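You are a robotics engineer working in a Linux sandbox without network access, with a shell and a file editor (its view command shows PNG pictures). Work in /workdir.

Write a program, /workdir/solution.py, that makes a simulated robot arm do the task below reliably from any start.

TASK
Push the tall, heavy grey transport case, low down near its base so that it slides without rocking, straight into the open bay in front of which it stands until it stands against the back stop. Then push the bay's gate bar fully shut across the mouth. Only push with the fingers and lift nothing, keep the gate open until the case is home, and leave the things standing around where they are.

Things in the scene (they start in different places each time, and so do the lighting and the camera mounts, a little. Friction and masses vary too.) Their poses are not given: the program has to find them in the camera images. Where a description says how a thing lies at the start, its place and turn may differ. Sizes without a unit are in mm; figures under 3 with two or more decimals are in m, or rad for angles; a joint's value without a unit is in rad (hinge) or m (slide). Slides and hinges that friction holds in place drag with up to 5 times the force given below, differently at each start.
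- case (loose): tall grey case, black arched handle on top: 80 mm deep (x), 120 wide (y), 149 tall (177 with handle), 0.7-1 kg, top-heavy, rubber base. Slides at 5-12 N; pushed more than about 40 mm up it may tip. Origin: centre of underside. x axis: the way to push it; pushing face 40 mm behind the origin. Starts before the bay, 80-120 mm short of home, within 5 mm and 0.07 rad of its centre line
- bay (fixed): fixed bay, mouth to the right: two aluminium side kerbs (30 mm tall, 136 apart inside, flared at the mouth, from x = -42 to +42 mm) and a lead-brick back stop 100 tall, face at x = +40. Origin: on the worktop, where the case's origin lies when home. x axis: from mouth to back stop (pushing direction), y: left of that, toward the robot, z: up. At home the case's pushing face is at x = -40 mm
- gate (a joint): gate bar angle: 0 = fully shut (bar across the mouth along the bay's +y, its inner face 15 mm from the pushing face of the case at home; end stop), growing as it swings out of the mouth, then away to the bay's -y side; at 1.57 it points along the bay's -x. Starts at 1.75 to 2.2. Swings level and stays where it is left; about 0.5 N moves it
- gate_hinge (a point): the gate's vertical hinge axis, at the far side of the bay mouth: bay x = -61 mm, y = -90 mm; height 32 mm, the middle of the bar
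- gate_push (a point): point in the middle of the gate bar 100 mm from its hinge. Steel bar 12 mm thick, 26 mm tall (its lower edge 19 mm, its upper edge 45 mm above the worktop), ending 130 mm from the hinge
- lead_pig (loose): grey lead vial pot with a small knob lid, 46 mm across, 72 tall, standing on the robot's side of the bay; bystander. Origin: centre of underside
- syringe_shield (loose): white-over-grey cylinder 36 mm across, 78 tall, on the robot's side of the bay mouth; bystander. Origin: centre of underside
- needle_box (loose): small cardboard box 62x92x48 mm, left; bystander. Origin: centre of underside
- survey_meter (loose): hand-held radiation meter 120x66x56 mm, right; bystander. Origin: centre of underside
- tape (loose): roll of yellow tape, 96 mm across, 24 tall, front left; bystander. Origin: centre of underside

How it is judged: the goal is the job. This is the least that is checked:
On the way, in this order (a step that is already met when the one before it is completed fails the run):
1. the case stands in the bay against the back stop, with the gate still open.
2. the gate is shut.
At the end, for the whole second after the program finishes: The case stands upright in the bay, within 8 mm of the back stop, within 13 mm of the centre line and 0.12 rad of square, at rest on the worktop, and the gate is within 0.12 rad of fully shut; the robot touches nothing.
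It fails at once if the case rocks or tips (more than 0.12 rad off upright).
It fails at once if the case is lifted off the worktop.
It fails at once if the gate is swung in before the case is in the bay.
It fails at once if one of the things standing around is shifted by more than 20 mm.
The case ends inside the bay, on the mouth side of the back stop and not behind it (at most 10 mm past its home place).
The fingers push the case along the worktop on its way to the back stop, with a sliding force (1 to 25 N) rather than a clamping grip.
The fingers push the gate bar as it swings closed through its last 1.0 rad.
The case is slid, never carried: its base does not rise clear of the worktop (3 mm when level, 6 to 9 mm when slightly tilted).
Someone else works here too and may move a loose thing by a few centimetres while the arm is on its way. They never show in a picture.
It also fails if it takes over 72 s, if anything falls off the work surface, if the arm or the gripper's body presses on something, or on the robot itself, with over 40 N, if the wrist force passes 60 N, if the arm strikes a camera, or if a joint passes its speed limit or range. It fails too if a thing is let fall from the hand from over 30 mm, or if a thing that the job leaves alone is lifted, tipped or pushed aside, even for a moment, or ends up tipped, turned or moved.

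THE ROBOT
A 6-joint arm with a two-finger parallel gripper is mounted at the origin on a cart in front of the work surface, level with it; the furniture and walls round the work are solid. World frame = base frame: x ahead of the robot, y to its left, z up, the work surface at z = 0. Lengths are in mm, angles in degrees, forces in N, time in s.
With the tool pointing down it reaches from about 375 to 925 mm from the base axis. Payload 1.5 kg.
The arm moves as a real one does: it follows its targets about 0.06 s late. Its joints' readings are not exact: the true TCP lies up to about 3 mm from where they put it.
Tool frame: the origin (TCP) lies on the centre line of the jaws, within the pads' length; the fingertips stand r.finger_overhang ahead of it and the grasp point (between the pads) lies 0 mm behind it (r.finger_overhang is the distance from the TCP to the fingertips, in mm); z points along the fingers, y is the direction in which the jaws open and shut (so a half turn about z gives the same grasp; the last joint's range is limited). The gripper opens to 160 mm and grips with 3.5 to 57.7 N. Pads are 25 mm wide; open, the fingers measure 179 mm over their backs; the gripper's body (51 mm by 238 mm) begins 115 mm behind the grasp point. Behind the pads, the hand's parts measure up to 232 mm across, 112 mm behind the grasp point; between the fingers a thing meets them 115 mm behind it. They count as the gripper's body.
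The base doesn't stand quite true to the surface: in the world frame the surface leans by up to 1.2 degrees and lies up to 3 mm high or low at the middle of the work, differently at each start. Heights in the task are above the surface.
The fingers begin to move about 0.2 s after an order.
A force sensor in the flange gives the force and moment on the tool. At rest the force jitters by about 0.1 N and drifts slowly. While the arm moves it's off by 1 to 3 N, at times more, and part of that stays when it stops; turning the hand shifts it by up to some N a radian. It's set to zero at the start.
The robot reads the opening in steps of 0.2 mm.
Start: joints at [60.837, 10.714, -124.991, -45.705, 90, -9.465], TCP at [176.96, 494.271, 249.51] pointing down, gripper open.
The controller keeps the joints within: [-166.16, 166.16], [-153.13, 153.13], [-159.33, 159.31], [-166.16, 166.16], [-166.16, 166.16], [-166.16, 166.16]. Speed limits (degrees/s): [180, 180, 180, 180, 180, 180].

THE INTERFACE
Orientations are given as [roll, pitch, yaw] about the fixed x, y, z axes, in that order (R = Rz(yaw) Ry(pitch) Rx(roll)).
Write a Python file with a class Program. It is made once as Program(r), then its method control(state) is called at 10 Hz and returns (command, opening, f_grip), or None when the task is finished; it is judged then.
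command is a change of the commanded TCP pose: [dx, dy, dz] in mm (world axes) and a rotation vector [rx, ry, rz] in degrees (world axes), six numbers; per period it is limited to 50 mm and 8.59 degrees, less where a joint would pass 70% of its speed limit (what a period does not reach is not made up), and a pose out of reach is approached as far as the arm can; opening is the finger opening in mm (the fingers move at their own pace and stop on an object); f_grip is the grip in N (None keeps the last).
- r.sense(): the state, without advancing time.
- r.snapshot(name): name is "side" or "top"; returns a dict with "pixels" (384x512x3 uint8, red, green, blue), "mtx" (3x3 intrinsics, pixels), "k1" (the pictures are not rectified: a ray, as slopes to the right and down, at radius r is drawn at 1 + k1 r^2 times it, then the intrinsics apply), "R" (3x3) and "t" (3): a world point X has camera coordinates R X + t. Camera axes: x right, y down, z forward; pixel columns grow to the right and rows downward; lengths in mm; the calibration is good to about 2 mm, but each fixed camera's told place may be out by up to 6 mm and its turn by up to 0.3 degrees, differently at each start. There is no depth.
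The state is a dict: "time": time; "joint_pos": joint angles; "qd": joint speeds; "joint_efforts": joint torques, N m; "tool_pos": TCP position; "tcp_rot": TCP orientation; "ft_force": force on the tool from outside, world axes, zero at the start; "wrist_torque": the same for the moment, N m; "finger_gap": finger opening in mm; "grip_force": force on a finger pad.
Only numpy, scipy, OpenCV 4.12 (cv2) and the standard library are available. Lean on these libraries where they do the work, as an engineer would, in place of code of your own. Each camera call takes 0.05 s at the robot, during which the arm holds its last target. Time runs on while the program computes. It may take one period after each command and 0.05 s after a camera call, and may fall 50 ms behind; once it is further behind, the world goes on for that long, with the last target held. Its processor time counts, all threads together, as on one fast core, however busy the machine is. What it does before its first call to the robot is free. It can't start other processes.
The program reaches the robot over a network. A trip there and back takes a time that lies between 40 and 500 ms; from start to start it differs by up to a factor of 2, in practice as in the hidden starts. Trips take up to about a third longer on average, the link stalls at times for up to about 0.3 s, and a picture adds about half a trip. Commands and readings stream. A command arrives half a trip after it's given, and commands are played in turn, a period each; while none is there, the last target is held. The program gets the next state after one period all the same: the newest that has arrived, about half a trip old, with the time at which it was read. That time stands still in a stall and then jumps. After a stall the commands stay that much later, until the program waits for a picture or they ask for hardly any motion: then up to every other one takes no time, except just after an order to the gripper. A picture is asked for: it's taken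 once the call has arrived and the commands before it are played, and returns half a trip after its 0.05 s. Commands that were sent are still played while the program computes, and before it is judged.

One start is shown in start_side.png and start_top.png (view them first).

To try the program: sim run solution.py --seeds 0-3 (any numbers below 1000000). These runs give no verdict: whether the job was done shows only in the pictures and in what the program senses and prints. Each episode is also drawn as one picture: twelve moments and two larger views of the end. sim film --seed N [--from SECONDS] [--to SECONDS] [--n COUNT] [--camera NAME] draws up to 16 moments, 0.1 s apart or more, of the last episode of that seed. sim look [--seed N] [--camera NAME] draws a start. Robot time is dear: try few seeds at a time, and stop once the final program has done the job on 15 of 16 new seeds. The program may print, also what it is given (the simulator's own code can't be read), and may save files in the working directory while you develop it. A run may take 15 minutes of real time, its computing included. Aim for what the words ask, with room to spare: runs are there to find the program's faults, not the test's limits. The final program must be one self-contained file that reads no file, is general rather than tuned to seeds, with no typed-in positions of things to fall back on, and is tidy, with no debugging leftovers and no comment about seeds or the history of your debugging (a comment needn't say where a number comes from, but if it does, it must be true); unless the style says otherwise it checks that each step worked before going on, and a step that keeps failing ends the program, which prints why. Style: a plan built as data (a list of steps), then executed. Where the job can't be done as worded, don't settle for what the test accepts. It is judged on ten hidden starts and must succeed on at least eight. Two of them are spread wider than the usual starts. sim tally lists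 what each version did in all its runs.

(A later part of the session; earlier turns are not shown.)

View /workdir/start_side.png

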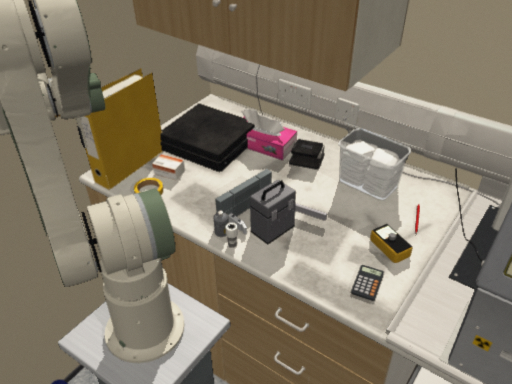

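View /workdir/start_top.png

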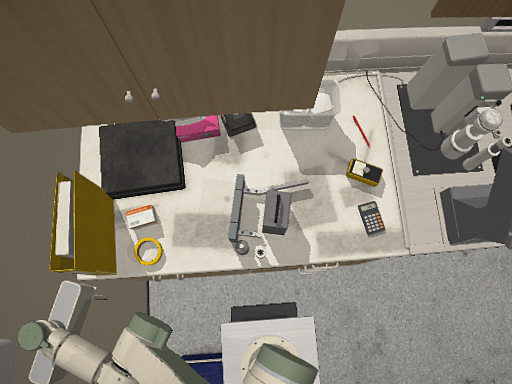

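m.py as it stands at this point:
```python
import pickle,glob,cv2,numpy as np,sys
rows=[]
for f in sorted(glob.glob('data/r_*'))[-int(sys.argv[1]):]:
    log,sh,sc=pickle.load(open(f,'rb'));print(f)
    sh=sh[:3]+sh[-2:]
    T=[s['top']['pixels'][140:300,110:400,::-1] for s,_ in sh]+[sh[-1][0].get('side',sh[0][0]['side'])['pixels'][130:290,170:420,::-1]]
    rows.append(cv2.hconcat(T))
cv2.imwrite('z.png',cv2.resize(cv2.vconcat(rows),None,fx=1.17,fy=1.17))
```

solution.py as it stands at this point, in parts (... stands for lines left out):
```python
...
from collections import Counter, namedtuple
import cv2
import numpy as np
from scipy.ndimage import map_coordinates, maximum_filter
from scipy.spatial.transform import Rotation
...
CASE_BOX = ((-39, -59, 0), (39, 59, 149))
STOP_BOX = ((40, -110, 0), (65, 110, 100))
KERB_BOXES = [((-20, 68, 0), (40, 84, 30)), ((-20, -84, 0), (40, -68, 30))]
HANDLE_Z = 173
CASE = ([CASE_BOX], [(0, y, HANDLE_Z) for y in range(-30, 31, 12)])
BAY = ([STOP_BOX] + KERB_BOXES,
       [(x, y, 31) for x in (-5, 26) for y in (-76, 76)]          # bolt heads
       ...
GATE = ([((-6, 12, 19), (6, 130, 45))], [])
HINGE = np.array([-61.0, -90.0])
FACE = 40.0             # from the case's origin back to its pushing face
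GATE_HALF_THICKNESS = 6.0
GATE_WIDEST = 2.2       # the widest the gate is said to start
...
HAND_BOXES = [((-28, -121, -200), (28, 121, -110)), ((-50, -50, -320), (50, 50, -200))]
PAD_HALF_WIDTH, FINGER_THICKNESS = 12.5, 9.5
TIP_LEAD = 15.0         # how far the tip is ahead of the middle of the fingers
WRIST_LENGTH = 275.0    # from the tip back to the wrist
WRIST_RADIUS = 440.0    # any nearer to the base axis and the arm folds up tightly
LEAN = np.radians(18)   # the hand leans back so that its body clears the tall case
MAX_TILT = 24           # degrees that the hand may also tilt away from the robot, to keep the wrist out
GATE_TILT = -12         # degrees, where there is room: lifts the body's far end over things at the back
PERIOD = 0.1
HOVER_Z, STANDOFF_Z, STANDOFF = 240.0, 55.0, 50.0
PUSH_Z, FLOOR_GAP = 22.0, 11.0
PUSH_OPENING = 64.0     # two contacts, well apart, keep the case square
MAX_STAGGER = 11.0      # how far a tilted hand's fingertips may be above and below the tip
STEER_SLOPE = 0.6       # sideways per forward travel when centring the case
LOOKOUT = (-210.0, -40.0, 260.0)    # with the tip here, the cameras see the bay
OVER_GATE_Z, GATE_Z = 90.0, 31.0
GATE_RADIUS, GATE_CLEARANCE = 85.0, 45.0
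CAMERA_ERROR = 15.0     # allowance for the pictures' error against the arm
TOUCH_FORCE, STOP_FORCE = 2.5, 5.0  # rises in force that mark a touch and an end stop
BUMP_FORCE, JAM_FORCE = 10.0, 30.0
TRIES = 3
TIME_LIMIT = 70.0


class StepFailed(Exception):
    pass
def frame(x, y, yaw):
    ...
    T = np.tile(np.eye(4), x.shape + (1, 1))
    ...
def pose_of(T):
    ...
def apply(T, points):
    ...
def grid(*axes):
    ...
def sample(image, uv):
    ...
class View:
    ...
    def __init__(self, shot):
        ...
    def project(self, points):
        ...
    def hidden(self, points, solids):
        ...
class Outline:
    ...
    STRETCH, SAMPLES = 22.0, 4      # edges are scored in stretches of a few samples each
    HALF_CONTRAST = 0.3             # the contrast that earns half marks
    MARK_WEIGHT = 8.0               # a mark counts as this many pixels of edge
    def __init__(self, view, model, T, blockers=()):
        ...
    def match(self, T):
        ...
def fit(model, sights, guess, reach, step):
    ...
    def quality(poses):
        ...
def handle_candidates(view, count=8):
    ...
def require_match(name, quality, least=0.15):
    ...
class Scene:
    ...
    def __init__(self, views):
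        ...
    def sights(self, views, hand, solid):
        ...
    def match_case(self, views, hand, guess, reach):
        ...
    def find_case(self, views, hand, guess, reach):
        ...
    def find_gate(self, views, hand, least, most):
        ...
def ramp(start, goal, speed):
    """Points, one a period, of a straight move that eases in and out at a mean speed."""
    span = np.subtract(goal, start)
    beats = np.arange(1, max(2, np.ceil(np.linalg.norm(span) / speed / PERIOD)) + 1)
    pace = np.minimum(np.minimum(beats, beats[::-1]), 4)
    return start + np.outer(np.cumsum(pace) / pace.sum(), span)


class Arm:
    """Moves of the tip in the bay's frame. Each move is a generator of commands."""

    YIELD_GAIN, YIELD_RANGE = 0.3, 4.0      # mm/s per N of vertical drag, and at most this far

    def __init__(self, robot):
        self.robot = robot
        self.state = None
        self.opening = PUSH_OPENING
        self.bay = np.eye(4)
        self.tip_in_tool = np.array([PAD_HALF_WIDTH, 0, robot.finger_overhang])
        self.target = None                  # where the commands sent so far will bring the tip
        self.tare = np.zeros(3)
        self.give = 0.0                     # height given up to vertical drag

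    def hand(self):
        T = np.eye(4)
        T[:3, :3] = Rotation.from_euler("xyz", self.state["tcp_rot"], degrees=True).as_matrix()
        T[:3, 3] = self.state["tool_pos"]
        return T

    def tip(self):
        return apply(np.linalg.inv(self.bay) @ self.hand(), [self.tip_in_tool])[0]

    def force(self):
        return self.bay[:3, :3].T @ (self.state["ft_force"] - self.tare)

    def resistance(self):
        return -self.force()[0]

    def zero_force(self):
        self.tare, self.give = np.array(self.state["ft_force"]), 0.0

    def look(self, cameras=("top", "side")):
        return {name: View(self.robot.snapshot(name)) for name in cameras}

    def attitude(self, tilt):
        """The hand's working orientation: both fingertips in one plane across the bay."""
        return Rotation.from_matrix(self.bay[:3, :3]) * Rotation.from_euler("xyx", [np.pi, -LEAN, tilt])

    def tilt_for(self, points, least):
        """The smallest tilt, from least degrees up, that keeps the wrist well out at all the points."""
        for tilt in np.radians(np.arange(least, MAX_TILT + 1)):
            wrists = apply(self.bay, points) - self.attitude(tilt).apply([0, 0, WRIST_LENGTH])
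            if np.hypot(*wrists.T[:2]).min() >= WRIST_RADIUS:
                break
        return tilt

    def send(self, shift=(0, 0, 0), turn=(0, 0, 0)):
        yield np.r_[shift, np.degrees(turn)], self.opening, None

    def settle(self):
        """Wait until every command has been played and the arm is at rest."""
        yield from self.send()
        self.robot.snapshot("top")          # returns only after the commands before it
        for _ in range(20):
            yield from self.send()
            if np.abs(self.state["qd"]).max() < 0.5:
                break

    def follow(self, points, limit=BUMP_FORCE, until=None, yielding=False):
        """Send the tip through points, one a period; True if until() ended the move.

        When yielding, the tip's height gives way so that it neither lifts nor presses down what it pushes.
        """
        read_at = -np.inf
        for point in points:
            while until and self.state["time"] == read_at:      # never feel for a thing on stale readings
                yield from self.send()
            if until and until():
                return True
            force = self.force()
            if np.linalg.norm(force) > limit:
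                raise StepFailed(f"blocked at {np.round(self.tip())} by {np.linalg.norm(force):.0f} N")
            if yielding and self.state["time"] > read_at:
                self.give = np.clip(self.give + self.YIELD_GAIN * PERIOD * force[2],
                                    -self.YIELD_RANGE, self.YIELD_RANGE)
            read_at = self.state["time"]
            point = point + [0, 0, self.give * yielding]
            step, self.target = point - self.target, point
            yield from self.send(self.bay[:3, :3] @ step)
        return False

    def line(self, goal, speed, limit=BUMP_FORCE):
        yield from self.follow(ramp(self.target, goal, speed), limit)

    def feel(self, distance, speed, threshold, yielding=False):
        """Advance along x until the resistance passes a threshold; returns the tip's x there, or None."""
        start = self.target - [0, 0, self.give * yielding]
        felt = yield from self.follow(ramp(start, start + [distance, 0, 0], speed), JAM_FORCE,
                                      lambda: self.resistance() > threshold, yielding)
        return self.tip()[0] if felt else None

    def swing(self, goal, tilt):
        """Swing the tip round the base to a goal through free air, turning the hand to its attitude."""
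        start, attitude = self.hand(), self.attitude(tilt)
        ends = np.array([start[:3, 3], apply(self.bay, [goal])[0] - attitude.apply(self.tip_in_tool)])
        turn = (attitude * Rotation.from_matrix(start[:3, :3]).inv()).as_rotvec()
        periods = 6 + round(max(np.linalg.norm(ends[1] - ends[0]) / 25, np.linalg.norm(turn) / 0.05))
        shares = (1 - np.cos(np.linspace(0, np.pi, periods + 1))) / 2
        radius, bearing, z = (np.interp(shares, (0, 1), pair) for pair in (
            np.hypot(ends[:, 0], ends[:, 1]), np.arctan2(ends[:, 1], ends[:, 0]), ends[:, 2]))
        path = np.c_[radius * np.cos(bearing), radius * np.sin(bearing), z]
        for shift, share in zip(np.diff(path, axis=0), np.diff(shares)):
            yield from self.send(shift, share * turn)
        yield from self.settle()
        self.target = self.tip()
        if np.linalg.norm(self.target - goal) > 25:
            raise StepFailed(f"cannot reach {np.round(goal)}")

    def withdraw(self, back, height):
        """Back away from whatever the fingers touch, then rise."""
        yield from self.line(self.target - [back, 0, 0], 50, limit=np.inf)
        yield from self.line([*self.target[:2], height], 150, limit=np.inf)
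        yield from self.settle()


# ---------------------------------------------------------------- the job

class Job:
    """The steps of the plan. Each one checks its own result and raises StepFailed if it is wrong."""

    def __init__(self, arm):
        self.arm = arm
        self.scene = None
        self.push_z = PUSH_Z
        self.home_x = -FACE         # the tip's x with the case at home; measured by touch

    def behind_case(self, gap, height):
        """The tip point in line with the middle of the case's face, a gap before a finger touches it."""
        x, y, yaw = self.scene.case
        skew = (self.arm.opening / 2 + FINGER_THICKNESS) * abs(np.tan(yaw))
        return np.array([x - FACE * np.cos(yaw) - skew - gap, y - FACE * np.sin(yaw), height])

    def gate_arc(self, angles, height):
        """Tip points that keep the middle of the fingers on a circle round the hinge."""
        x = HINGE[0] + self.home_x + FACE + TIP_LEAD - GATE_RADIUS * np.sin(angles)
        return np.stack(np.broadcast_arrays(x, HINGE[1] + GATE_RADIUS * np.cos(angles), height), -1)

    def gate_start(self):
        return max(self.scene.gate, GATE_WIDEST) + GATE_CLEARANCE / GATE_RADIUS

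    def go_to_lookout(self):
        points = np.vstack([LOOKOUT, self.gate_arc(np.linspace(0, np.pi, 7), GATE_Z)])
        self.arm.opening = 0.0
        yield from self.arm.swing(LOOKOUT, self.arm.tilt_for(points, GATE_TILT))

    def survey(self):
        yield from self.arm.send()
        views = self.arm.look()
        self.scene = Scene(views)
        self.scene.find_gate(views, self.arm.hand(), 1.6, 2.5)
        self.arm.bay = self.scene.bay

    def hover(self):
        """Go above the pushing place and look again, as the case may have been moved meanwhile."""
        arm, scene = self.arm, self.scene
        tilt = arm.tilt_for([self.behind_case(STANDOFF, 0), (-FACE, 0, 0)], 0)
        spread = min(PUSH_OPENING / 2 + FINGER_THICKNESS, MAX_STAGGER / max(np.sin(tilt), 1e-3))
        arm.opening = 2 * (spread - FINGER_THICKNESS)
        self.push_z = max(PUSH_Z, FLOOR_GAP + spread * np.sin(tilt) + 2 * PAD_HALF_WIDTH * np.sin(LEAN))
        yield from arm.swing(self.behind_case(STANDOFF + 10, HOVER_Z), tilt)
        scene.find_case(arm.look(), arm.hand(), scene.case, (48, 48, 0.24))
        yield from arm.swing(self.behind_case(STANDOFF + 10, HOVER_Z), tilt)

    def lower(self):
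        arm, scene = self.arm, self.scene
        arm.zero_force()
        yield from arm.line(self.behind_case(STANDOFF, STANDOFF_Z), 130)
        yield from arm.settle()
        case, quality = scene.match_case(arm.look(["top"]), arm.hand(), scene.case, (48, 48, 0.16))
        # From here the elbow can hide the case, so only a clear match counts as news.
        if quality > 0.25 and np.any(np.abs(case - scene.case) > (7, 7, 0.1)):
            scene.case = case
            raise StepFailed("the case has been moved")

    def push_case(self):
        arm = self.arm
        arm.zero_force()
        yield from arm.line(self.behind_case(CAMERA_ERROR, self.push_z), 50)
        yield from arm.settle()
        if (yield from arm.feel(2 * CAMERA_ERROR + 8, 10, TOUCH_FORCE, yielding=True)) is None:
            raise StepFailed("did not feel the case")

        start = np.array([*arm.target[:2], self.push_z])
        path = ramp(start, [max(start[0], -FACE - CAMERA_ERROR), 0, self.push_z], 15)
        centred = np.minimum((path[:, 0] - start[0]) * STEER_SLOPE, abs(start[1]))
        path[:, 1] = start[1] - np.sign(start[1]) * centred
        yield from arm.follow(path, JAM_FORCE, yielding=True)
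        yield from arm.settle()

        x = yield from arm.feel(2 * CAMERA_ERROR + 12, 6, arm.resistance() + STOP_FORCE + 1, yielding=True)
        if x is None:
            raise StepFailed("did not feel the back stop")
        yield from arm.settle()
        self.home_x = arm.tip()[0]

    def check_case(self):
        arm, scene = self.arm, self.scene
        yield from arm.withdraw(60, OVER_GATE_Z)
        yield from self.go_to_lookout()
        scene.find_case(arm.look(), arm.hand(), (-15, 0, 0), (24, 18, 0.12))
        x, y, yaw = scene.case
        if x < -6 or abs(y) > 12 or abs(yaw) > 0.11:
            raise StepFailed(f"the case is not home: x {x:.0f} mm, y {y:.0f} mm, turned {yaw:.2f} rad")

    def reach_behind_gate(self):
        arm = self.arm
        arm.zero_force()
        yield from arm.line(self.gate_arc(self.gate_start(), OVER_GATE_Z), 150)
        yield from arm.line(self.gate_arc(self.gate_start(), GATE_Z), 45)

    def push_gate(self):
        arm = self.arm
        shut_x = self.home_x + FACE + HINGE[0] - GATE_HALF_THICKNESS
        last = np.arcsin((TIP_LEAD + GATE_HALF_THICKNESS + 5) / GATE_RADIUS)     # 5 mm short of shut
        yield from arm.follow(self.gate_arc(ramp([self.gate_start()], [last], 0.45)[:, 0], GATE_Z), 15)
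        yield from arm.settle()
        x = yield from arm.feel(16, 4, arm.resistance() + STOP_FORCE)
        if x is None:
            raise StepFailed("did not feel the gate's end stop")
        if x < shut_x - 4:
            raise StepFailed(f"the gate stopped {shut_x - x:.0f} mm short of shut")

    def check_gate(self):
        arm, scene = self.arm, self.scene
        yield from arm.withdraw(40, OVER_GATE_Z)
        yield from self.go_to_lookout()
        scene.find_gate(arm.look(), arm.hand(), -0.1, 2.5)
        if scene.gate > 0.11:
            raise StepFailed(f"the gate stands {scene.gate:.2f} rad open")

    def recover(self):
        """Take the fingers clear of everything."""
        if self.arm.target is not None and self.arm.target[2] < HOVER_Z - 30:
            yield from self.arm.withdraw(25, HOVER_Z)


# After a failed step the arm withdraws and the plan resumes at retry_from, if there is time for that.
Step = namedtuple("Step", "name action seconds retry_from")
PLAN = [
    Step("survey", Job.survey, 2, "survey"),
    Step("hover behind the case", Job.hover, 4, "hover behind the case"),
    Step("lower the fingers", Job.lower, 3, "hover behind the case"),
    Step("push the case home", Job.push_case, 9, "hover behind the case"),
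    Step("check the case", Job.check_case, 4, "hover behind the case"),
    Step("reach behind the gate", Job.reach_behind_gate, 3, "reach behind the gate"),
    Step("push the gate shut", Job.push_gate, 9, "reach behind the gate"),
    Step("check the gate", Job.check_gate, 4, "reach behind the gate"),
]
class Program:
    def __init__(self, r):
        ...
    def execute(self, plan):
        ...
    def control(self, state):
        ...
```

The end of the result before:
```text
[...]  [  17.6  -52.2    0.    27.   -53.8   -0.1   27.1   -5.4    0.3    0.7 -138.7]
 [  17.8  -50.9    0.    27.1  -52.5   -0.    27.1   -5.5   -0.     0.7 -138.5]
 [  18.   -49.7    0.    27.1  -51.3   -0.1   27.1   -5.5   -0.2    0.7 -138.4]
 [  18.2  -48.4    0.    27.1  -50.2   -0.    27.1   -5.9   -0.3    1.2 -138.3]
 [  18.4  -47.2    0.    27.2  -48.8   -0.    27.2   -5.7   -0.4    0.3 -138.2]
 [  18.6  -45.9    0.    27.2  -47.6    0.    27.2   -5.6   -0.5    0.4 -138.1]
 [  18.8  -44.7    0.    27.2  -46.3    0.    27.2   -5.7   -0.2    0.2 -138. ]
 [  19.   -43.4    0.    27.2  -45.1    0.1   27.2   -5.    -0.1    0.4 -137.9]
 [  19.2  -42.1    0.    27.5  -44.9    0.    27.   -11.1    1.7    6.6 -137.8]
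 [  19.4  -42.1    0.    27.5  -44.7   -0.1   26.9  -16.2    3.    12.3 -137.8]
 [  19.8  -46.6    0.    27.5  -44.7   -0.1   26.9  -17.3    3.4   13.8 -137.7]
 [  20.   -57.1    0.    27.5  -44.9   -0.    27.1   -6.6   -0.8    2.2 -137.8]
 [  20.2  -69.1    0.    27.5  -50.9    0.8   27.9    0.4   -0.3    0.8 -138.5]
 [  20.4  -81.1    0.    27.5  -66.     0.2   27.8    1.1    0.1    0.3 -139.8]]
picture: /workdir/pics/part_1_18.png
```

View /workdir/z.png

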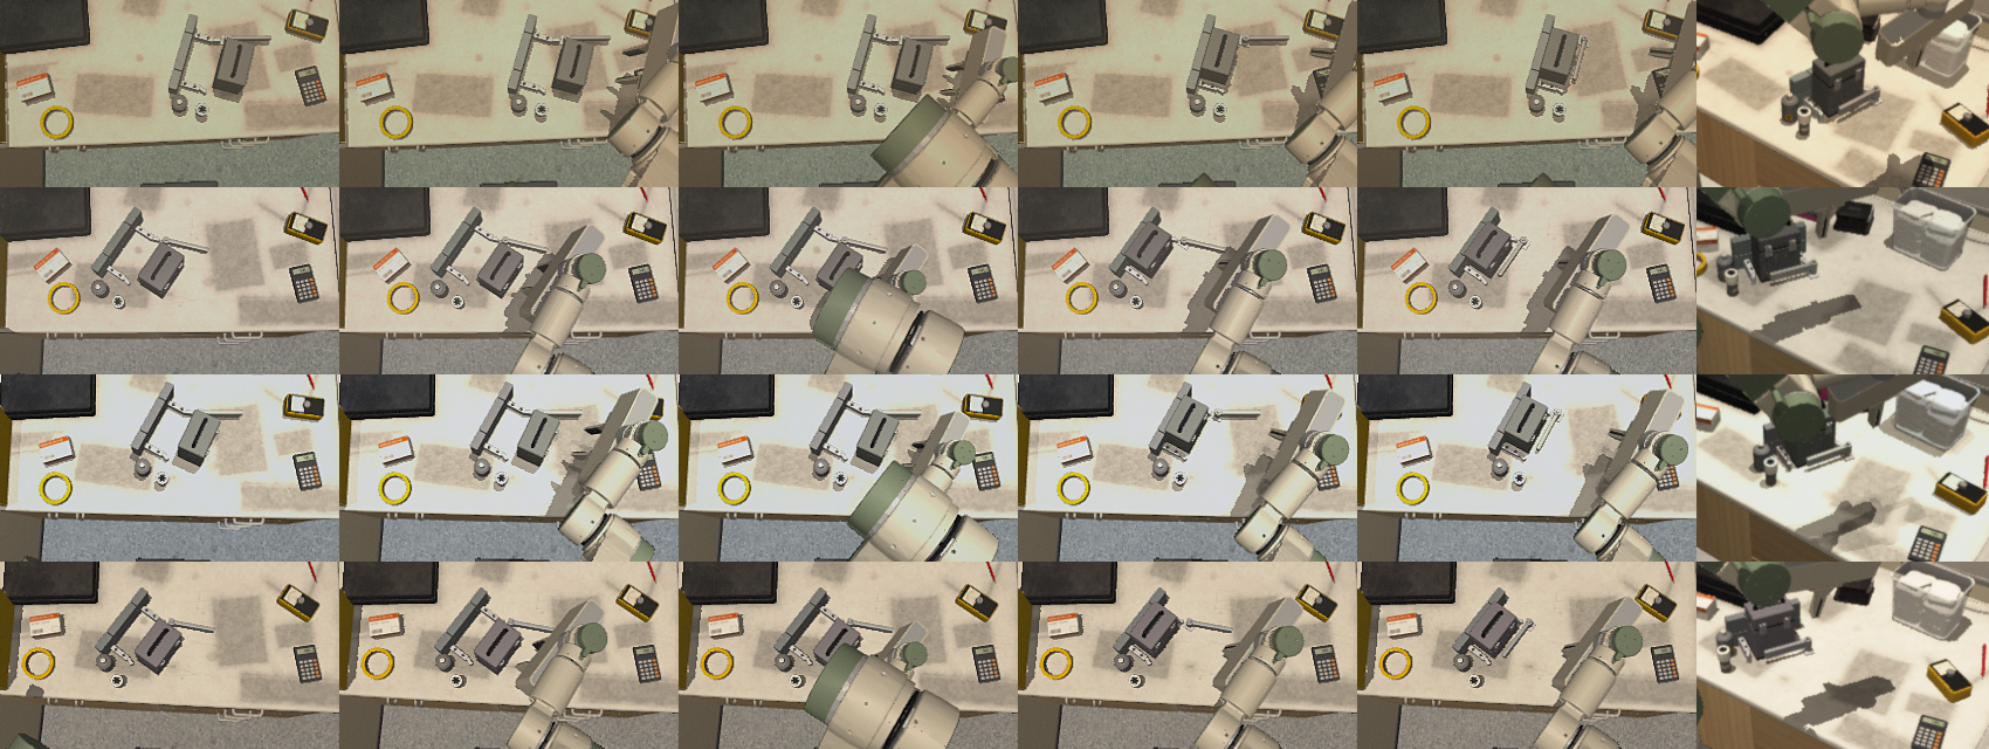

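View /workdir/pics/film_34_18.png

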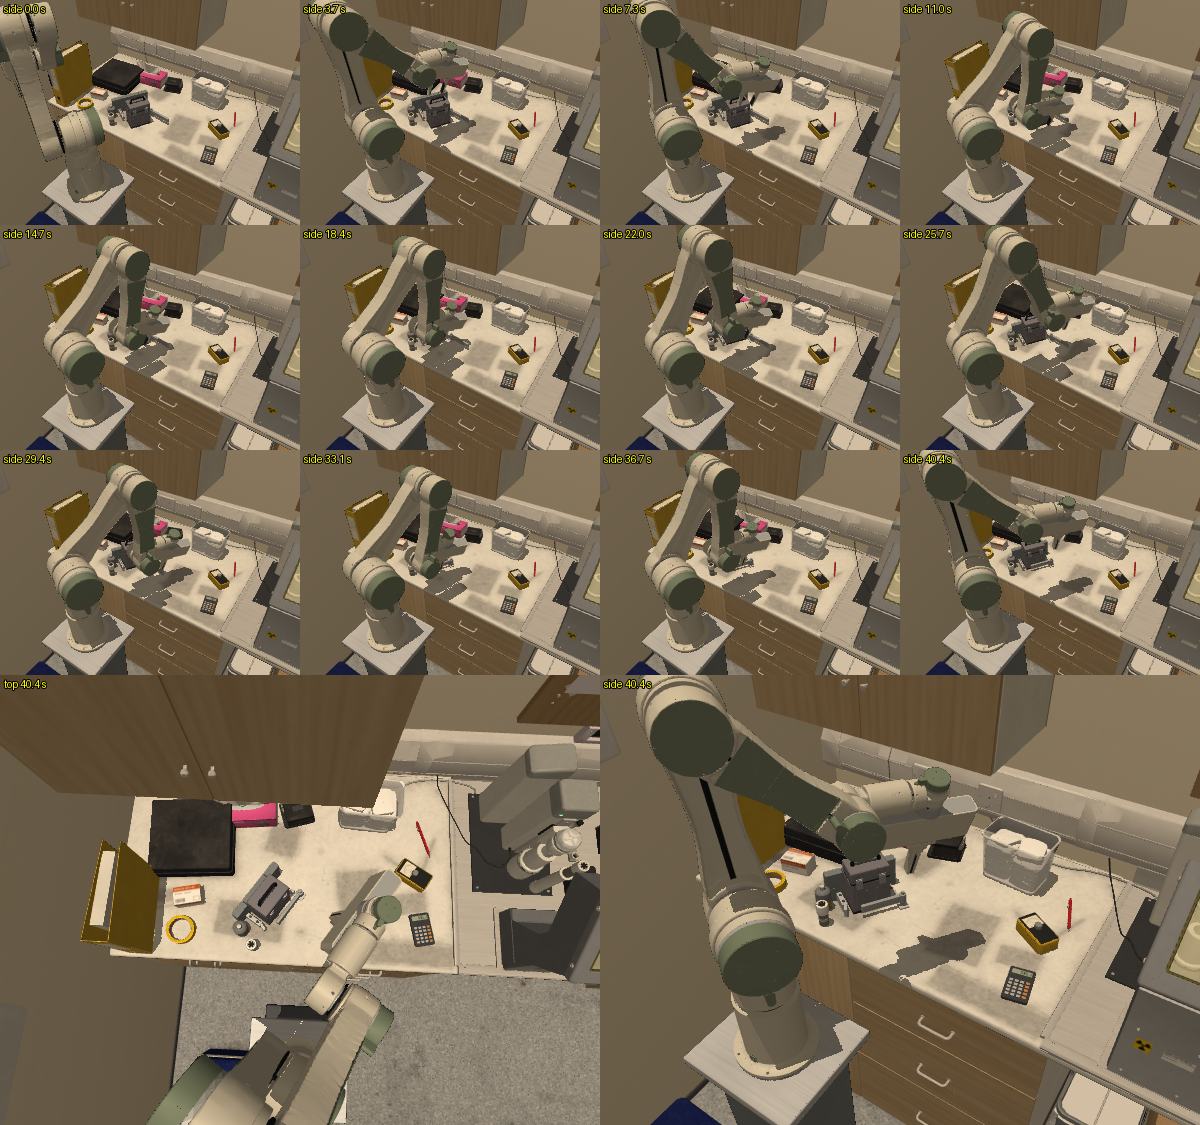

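```bash
cd /workdir; python3 - <<'E'
s=open('solution.py').read()
def rep(a,b):
    global s
    assert s.count(a)==1,a
    s=s.replace(a,b)
rep("BUMP_FORCE, JAM_FORCE = 10.0, 30.0","SLIDE_FORCE = 12.0      # the most that the case is said to need\nBUMP_FORCE, JAM_FORCE = 15.0, 30.0")
rep("GATE_Z), 15)","GATE_Z))")
rep("""    YIELD_GAIN, YIELD_RANGE = 0.3, 4.0      # mm/s per N of vertical drag, and at most this far
""","""    YIELD_GAIN, YIELD_RANGE = 0.3, 4.0      # mm/s per N of vertical drag, and at most this far
    HOLD_DOWN = 1.0                         # the downward drag aimed for
""")
rep("""                self.give = np.clip(self.give + self.YIELD_GAIN * PERIOD * force[2],
                                    -self.YIELD_RANGE, self.YIELD_RANGE)""","""                rise = self.YIELD_GAIN * PERIOD * min(force[2] - self.HOLD_DOWN, 3.0)
                self.give = np.clip(self.give + rise, -self.YIELD_RANGE, self.YIELD_RANGE)""")
rep("so that it neither lifts nor presses down what it pushes.","so that it neither lifts nor jams what it pushes.")
i=s.index("    def lower(self)");j=s.index("        start = np.array([*arm.target[:2], self.push_z])")
s=s[:i]+'''    def approach(self, gap, height, speed):
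        """Move in behind the case and check that it still stands where it was seen."""
        arm, scene = self.arm, self.scene
        arm.zero_force()
        yield from arm.line(self.behind_case(gap, height), speed)
        yield from arm.settle()
        case, quality = scene.match_case(arm.look(["top"]), arm.hand(), scene.case, (48, 48, 0.16))
        # From here the elbow can hide the case, so only a clear match counts as news.
        if quality > 0.25 and np.any(np.abs(case - scene.case) > (7, 7, 0.1)):
            scene.case = case
            raise StepFailed("the case has been moved")

    def lower(self):
        yield from self.approach(STANDOFF, STANDOFF_Z, 130)

    def close_in(self):
        yield from self.approach(CAMERA_ERROR, self.push_z, 50)

    def push_case(self):
        """Feel for the case, slide it on to the centre line and nearly home, then feel for the back stop."""
        arm = self.arm
        arm.zero_force()
        if (yield from arm.feel(2 * CAMERA_ERROR + 8, 10, TOUCH_FORCE)) is None:
            raise StepFailed("did not feel the case")

'''+s[j:]
rep("start = np.array([*arm.target[:2], self.push_z])","start = arm.target")
rep("""        x = yield from arm.feel(2 * CAMERA_ERROR + 12, 6, arm.resistance() + STOP_FORCE + 1, yielding=True)
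        if x is None:""","""        threshold = min(arm.resistance(), SLIDE_FORCE) + STOP_FORCE
        if (yield from arm.feel(2 * CAMERA_ERROR + 12, 6, threshold, yielding=True)) is None:""")
rep("= 2.5, 5.0","= 2.5, 5.5")
rep("""Job.lower, 3, "hover behind the case"),
""","""Job.lower, 2, "hover behind the case"),
    Step("close in on the case", Job.close_in, 2, "hover behind the case"),
""")
open('solution.py','w').write(s)
s=open('m.py').read()
s=s.replace("sh=sh[:3]+sh[-2:]","sh=[sh[0],sh[1],sh[3]]+sh[-2:]")
open('m.py','w').write(s)
E
cat solution.py devtail.py > dev.py; sim run dev.py --seeds 100-107 | grep -v drawn | cut -c1-170; python3 m.py 8
```

View /workdir/z.png

```text
seed 100: ran (45.16 s, 2.22 s of it while the program computed)
  peaks (forces smoothed over 0.04 s; joint_speed as a share of its limit): {'wrist_N': 17.14, 'joint_speed': 0.32}
  printed:
    0.1 survey         case [-85.16  -5.56   0.  ] gate 1.69 [0.32, 0.42] tip [306.  658.4 230.7] Fmax 0.0 [ 535.72 -131.34    0.95]
    7.4 hover behind t case [-85.16  -5.74  -0.  ] gate 1.69 [0.37] tip [-185.4   -5.9  240. ] Fmax 1.4 j3 -125 op 64
    9.3 lower the fing case [-85.16  -5.74  -0.  ] gate 1.69 [0.3, [-85.16, -5.56, 0.0]] tip [-175.6   -6.3   55.5] Fmax 2.7 j3 -133 op 64
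    11.3 close in on th case [-85.16  -5.74  -0.  ] gate 1.69 [0.3, [-85.16, -5.56, 0.0]] tip [-140.1   -5.5   21.9] Fmax 1.1 j3 -133 op 64
    24.0 push the case  case [-85.16  -5.74  -0.  ] gate 1.69 [] tip [-30.2   0.9  21.2] Fmax 17.5 j3 -134 op 64
    28.1 check the case case [ 0.36 -0.57 -0.02] gate 1.69 [0.33] tip [-209.9  -40.5  260.8] Fmax 16.6 j3 -135 op 0
    31.5 reach behind t case [ 0.36 -0.57 -0.02] gate 1.69 [] tip [ -70.4 -168.1   33.1] Fmax 2.3 j3 -129 op 0
    39.6 push the gate  case [ 0.36 -0.57 -0.02] gate 1.69 [] tip [-56.7  -9.5  31. ] Fmax 7.6 j3 -139 op 0
    43.5 check the gate case [ 0.36 -0.57 -0.02] gate -0.03 [0.21] tip [-209.8  -41.   260.9] Fmax 11.8 j3 -142 op 0
    done: the case is home and the gate is shut
    tag 535_-131
seed 101: ran (43.96 s, 2.33 s of it while the program computed)
  peaks (forces smoothed over 0.04 s; joint_speed as a share of its limit): {'wrist_N': 19.48, 'joint_speed': 0.31}
  printed:
    0.1 survey         case [-101.42    3.15    0.02] gate 1.83 [0.4, 0.39] tip [187.3 545.9 234.3] Fmax 0.0 [591.56  99.27   1.12]
    7.3 hover behind t case [-101.42    2.22    0.01] gate 1.83 [0.4] tip [-202.1    1.5  240. ] Fmax 2.0 j3 -131 op 64
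    9.4 lower the fing case [-101.42    2.22    0.01] gate 1.83 [0.42, [-100.67, 0.9, 0.01]] tip [-192.1    1.1   55.4] Fmax 1.8 j3 -138 op 64
    11.3 close in on th case [-101.42    2.22    0.01] gate 1.83 [0.31, [-100.49, 0.36, 0.01]] tip [-156.9    1.5   22. ] Fmax 1.5 j3 -139 op 64
    23.5 push the case  case [-101.42    2.22    0.01] gate 1.83 [] tip [-36.8   0.   21.5] Fmax 17.7 j3 -137 op 64
    27.5 check the case case [ 0.   -0.39 -0.01] gate 1.83 [0.32] tip [-209.9  -40.8  260.8] Fmax 19.0 j3 -136 op 0
    31.0 reach behind t case [ 0.   -0.39 -0.01] gate 1.83 [] tip [ -76.7 -168.    36.8] Fmax 3.1 j3 -135 op 0
    38.6 push the gate  case [ 0.   -0.39 -0.01] gate 1.83 [] tip [-64.1  -9.7  31.2] Fmax 7.8 j3 -136 op 0
    42.2 check the gate case [ 0.   -0.39 -0.01] gate -0.01 [0.29] tip [-209.7  -40.5  260.9] Fmax 11.2 j3 -141 op 0
    done: the case is home and the gate is shut
    tag 591_99
seed 102: ran (45.0 s, 2.56 s of it while the program computed)
  peaks (forces smoothed over 0.04 s; joint_speed as a share of its limit): {'wrist_N': 16.78, 'joint_speed': 0.37}
  printed:
    0.1 survey         case [-108.37    3.63   -0.03] gate 1.74 [0.32, 0.3] tip [228.2 574.2 234.3] Fmax 0.0 [532.74  -3.25   0.99]
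    7.6 hover behind t case [-108.37    4.2    -0.03] gate 1.74 [0.3] tip [-209.9    5.3  240. ] Fmax 0.9 j3 -137 op 64
    9.7 lower the fing case [-108.37    4.2    -0.03] gate 1.74 [0.32, [-108.37, 3.63, -0.03]] tip [-199.9    4.9   55.4] Fmax 2.0 j3 -148 op 64
    11.5 close in on th case [-108.37    4.2    -0.03] gate 1.74 [0.32, [-108.37, 3.63, -0.03]] tip [-164.6    5.4   21.9] Fmax 1.8 j3 -148 op 64
    24.2 push the case  case [-108.37    4.2    -0.03] gate 1.74 [] tip [-37.6  -0.6  22.3] Fmax 16.5 j3 -147 op 64
    28.4 check the case case [-0.93 -0.75  0.  ] gate 1.74 [0.27] tip [-209.8  -40.1  260.3] Fmax 16.4 j3 -145 op 0
    31.9 reach behind t case [-0.93 -0.75  0.  ] gate 1.74 [] tip [ -77.8 -168.3   33.8] Fmax 2.2 j3 -137 op 0
    39.5 push the gate  case [-0.93 -0.75  0.  ] gate 1.74 [] tip [-64.8  -9.8  31.4] Fmax 8.4 j3 -145 op 0
    43.3 check the gate case [-0.93 -0.75  0.  ] gate 0.00 [0.16] tip [-209.7  -40.6  260.8] Fmax 11.5 j3 -149 op 0
    done: the case is home and the gate is shut
    tag 532_-3
seed 103: ran (41.68 s, 2.12 s of it while the program computed)
  peaks (forces smoothed over 0.04 s; joint_speed as a share of its limit): {'wrist_N': 16.06, 'joint_speed': 0.29}
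  printed:
    0.1 survey         case [-88.56  -2.75   0.01] gate 1.76 [0.37, 0.42] tip [344.3 476.1 234.3] Fmax 0.0 [565.78  60.75   1.34]
    7.3 hover behind t case [-86.31  -2.57   0.02] gate 1.76 [0.41] tip [-187.1   -3.3  240.1] Fmax 0.6 j3 -120 op 64
    9.2 lower the fing case [-86.31  -2.57   0.02] gate 1.76 [0.37, [-88.56, -2.75, 0.0]] tip [-177.1   -3.8   55.4] Fmax 2.5 j3 -129 op 64
    11.1 close in on th case [-86.31  -2.57   0.02] gate 1.76 [0.28, [-87.81, -4.25, -0.01]] tip [-141.9   -3.2   21.9] Fmax 1.4 j3 -129 op 64
    20.8 push the case  case [-86.31  -2.57   0.02] gate 1.76 [] tip [-47.8   0.5  22.1] Fmax 15.0 j3 -130 op 64
    24.9 check the case case [-0.75  1.32  0.01] gate 1.76 [0.34] tip [-209.9  -40.5  260.8] Fmax 15.7 j3 -131 op 0
    28.5 reach behind t case [-0.75  1.32  0.01] gate 1.76 [] tip [ -87.8 -168.1   33.8] Fmax 2.4 j3 -124 op 0
    36.3 push the gate  case [-0.75  1.32  0.01] gate 1.76 [] tip [-75.   -9.4  31. ] Fmax 10.4 j3 -136 op 0
    39.9 check the gate case [-0.75  1.32  0.01] gate -0.00 [0.28] tip [-209.9  -41.   261.2] Fmax 13.4 j3 -138 op 0
    done: the case is home and the gate is shut
    tag 565_60
seed 104: ran (46.7 s, 2.7 s of it while the program computed)
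  peaks (forces smoothed over 0.04 s; joint_speed as a share of its limit): {'wrist_N': 22.83, 'joint_speed': 0.38}
  printed:
    0.1 survey         case [-106.      0.06   -0.01] gate 1.99 [0.37, 0.37] tip [248.3 574.1 230.7] Fmax 0.0 [524.14 -20.53   0.99]
    8.0 hover behind t case [-106.18    0.63   -0.02] gate 1.99 [0.36] tip [-206.9    1.3  239.9] Fmax 0.9 j3 -136 op 64
    9.9 lower the fing case [-106.18    0.63   -0.02] gate 1.99 [0.39, [-106.18, 0.06, -0.01]] tip [-197.4    0.5   55.4] Fmax 2.0 j3 -146 op 64
    11.7 close in on th case [-106.18    0.63   -0.02] gate 1.99 [0.35, [-102.25, -0.3, 0.01]] tip [-162.     1.3   22. ] Fmax 1.5 j3 -146 op 64
    25.2 push the case  case [-106.18    0.63   -0.02] gate 1.99 [] tip [-34.2  -0.6  21.4] Fmax 21.0 j3 -145 op 64
    29.5 check the case case [-0.75 -2.07  0.  ] gate 1.99 [0.37] tip [-209.9  -40.6  260.7] Fmax 23.3 j3 -145 op 0
    33.1 reach behind t case [-0.75 -2.07  0.  ] gate 1.99 [] tip [ -74.2 -168.    34.3] Fmax 3.3 j3 -136 op 0
    41.2 push the gate  case [-0.75 -2.07  0.  ] gate 1.99 [] tip [-60.4  -9.4  31. ] Fmax 9.1 j3 -145 op 0
    44.9 check the gate case [-0.75 -2.07  0.  ] gate 0.02 [0.26] tip [-209.4  -40.7  261.1] Fmax 14.2 j3 -149 op 0
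    done: the case is home and the gate is shut
    tag 524_-20
seed 105: ran (42.55 s, 2.07 s of it while the program computed)
  peaks (forces smoothed over 0.04 s; joint_speed as a share of its limit): {'wrist_N': 17.0, 'joint_speed': 0.3}
  printed:
    0.1 survey         case [-105.11   -4.46   -0.01] gate 1.94 [0.38, 0.43] tip [223.2 539.6 234.4] Fmax 0.0 [588.19  86.49   1.17]
    6.8 hover behind t case [-104.57   -3.89   -0.01] gate 1.94 [0.43] tip [-205.2   -3.6  240.1] Fmax 2.4 j3 -128 op 64
    8.7 lower the fing case [-104.57   -3.89   -0.01] gate 1.94 [0.43, [-105.14, -4.46, -0.01]] tip [-195.1   -4.1   55.4] Fmax 2.1 j3 -135 op 64
    10.4 close in on th case [-104.57   -3.89   -0.01] gate 1.94 [0.37, [-104.75, -4.46, -0.02]] tip [-160.    -3.3   21.9] Fmax 1.5 j3 -135 op 64
    22.1 push the case  case [-104.57   -3.89   -0.01] gate 1.94 [] tip [-43.9   0.7  21.2] Fmax 14.5 j3 -134 op 64
    26.1 check the case case [-1.11 -1.86 -0.02] gate 1.94 [0.3] tip [-209.8  -41.   260.9] Fmax 17.1 j3 -135 op 0
    29.6 reach behind t case [-1.11 -1.86 -0.02] gate 1.94 [] tip [ -83.8 -168.1   33. ] Fmax 2.8 j3 -132 op 0
    37.4 push the gate  case [-1.11 -1.86 -0.02] gate 1.94 [] tip [-69.8  -9.6  31.2] Fmax 9.4 j3 -136 op 0
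    40.9 check the gate case [-1.11 -1.86 -0.02] gate -0.03 [0.32] tip [-209.7  -40.5  260.8] Fmax 12.3 j3 -141 op 0
    done: the case is home and the gate is shut
    tag 588_86
seed 106: ran (43.13 s, 1.93 s of it while the program computed)
  peaks (forces smoothed over 0.04 s; joint_speed as a share of its limit): {'wrist_N': 17.06, 'joint_speed': 0.29}
  printed:
    0.1 survey         case [-83.69  -2.24  -0.05] gate 2.14 [0.3, 0.33] tip [277.4 567.4 233.5] Fmax 0.0 [589.03  21.09   1.16]
    7.0 hover behind t case [-83.87  -0.92  -0.05] gate 2.14 [0.36] tip [-186.1    0.7  240.1] Fmax 1.4 j3 -124 op 64
    8.9 lower the fing case [-83.87  -0.92  -0.05] gate 2.14 [0.35, [-83.69, -1.85, -0.06]] tip [-176.     0.3   55.4] Fmax 2.1 j3 -132 op 64
    10.6 close in on th case [-83.87  -0.92  -0.05] gate 2.14 [0.3, [-83.69, -1.88, -0.06]] tip [-140.7    1.    21.9] Fmax 1.2 j3 -132 op 64
    22.7 push the case  case [-83.87  -0.92  -0.05] gate 2.14 [] tip [-32.8  -0.7  23. ] Fmax 16.5 j3 -131 op 64
    26.7 check the case case [-1.32 -2.25  0.  ] gate 2.14 [0.27] tip [-209.8  -40.7  261. ] Fmax 16.3 j3 -131 op 0
    30.1 reach behind t case [-1.32 -2.25  0.  ] gate 2.14 [] tip [ -72.8 -168.    33.5] Fmax 3.8 j3 -127 op 0
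    37.8 push the gate  case [-1.32 -2.25  0.  ] gate 2.14 [] tip [-60.1  -9.4  30.9] Fmax 7.3 j3 -134 op 0
    41.5 check the gate case [-1.32 -2.25  0.  ] gate 0.01 [0.26] tip [-210.   -41.1  261.3] Fmax 10.7 j3 -138 op 0
    done: the case is home and the gate is shut
    tag 589_21
seed 107: ran (45.37 s, 2.1 s of it while the program computed)
  peaks (forces smoothed over 0.04 s; joint_speed as a share of its limit): {'wrist_N': 14.06, 'joint_speed': 0.31}
  printed:
    0.0 survey         case [-97.43  -3.54   0.08] gate 1.90 [0.36, 0.43] tip [418.2 492.2 237.2] Fmax 0.0 [529.96 -38.43   1.28]
    7.5 hover behind t case [-100.43   -5.79    0.08] gate 1.90 [0.42] tip [-203.8   -8.9  240. ] Fmax 1.4 j3 -118 op 64
    9.4 lower the fing case [-100.43   -5.79    0.08] gate 1.90 [0.4, [-97.43, -5.04, 0.08]] tip [-193.9   -9.5   55.5] Fmax 2.0 j3 -127 op 64
    11.4 close in on th case [-100.43   -5.79    0.08] gate 1.90 [0.35, [-101.18, -5.97, 0.07]] tip [-158.4   -8.9   21.9] Fmax 1.1 j3 -129 op 64
    24.4 push the case  case [-100.43   -5.79    0.08] gate 1.90 [] tip [-35.9  -0.5  21.3] Fmax 14.3 j3 -133 op 64
    28.5 check the case case [-2.82 -0.36 -0.  ] gate 1.90 [0.27] tip [-209.9  -40.3  260.6] Fmax 14.2 j3 -133 op 0
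    32.0 reach behind t case [-2.82 -0.36 -0.  ] gate 1.90 [] tip [ -76.1 -168.1   33.6] Fmax 2.1 j3 -123 op 0
    40.1 push the gate  case [-2.82 -0.36 -0.  ] gate 1.90 [] tip [-62.5  -9.4  31. ] Fmax 9.3 j3 -139 op 0
    43.7 check the gate case [-2.82 -0.36 -0.  ] gate -0.01 [0.28] tip [-209.9  -40.6  261.1] Fmax 11.6 j3 -141 op 0
    done: the case is home and the gate is shut
    tag 529_-38
8 run
data/r_1799222735_565_60.pkl
data/r_1799222736_532_-3.pkl
data/r_1799222739_591_99.pkl
data/r_1799222751_535_-131.pkl
data/r_1799222814_589_21.pkl
data/r_1799222816_524_-20.pkl
data/r_1799222824_529_-38.pkl
data/r_1799222833_588_86.pkl
```

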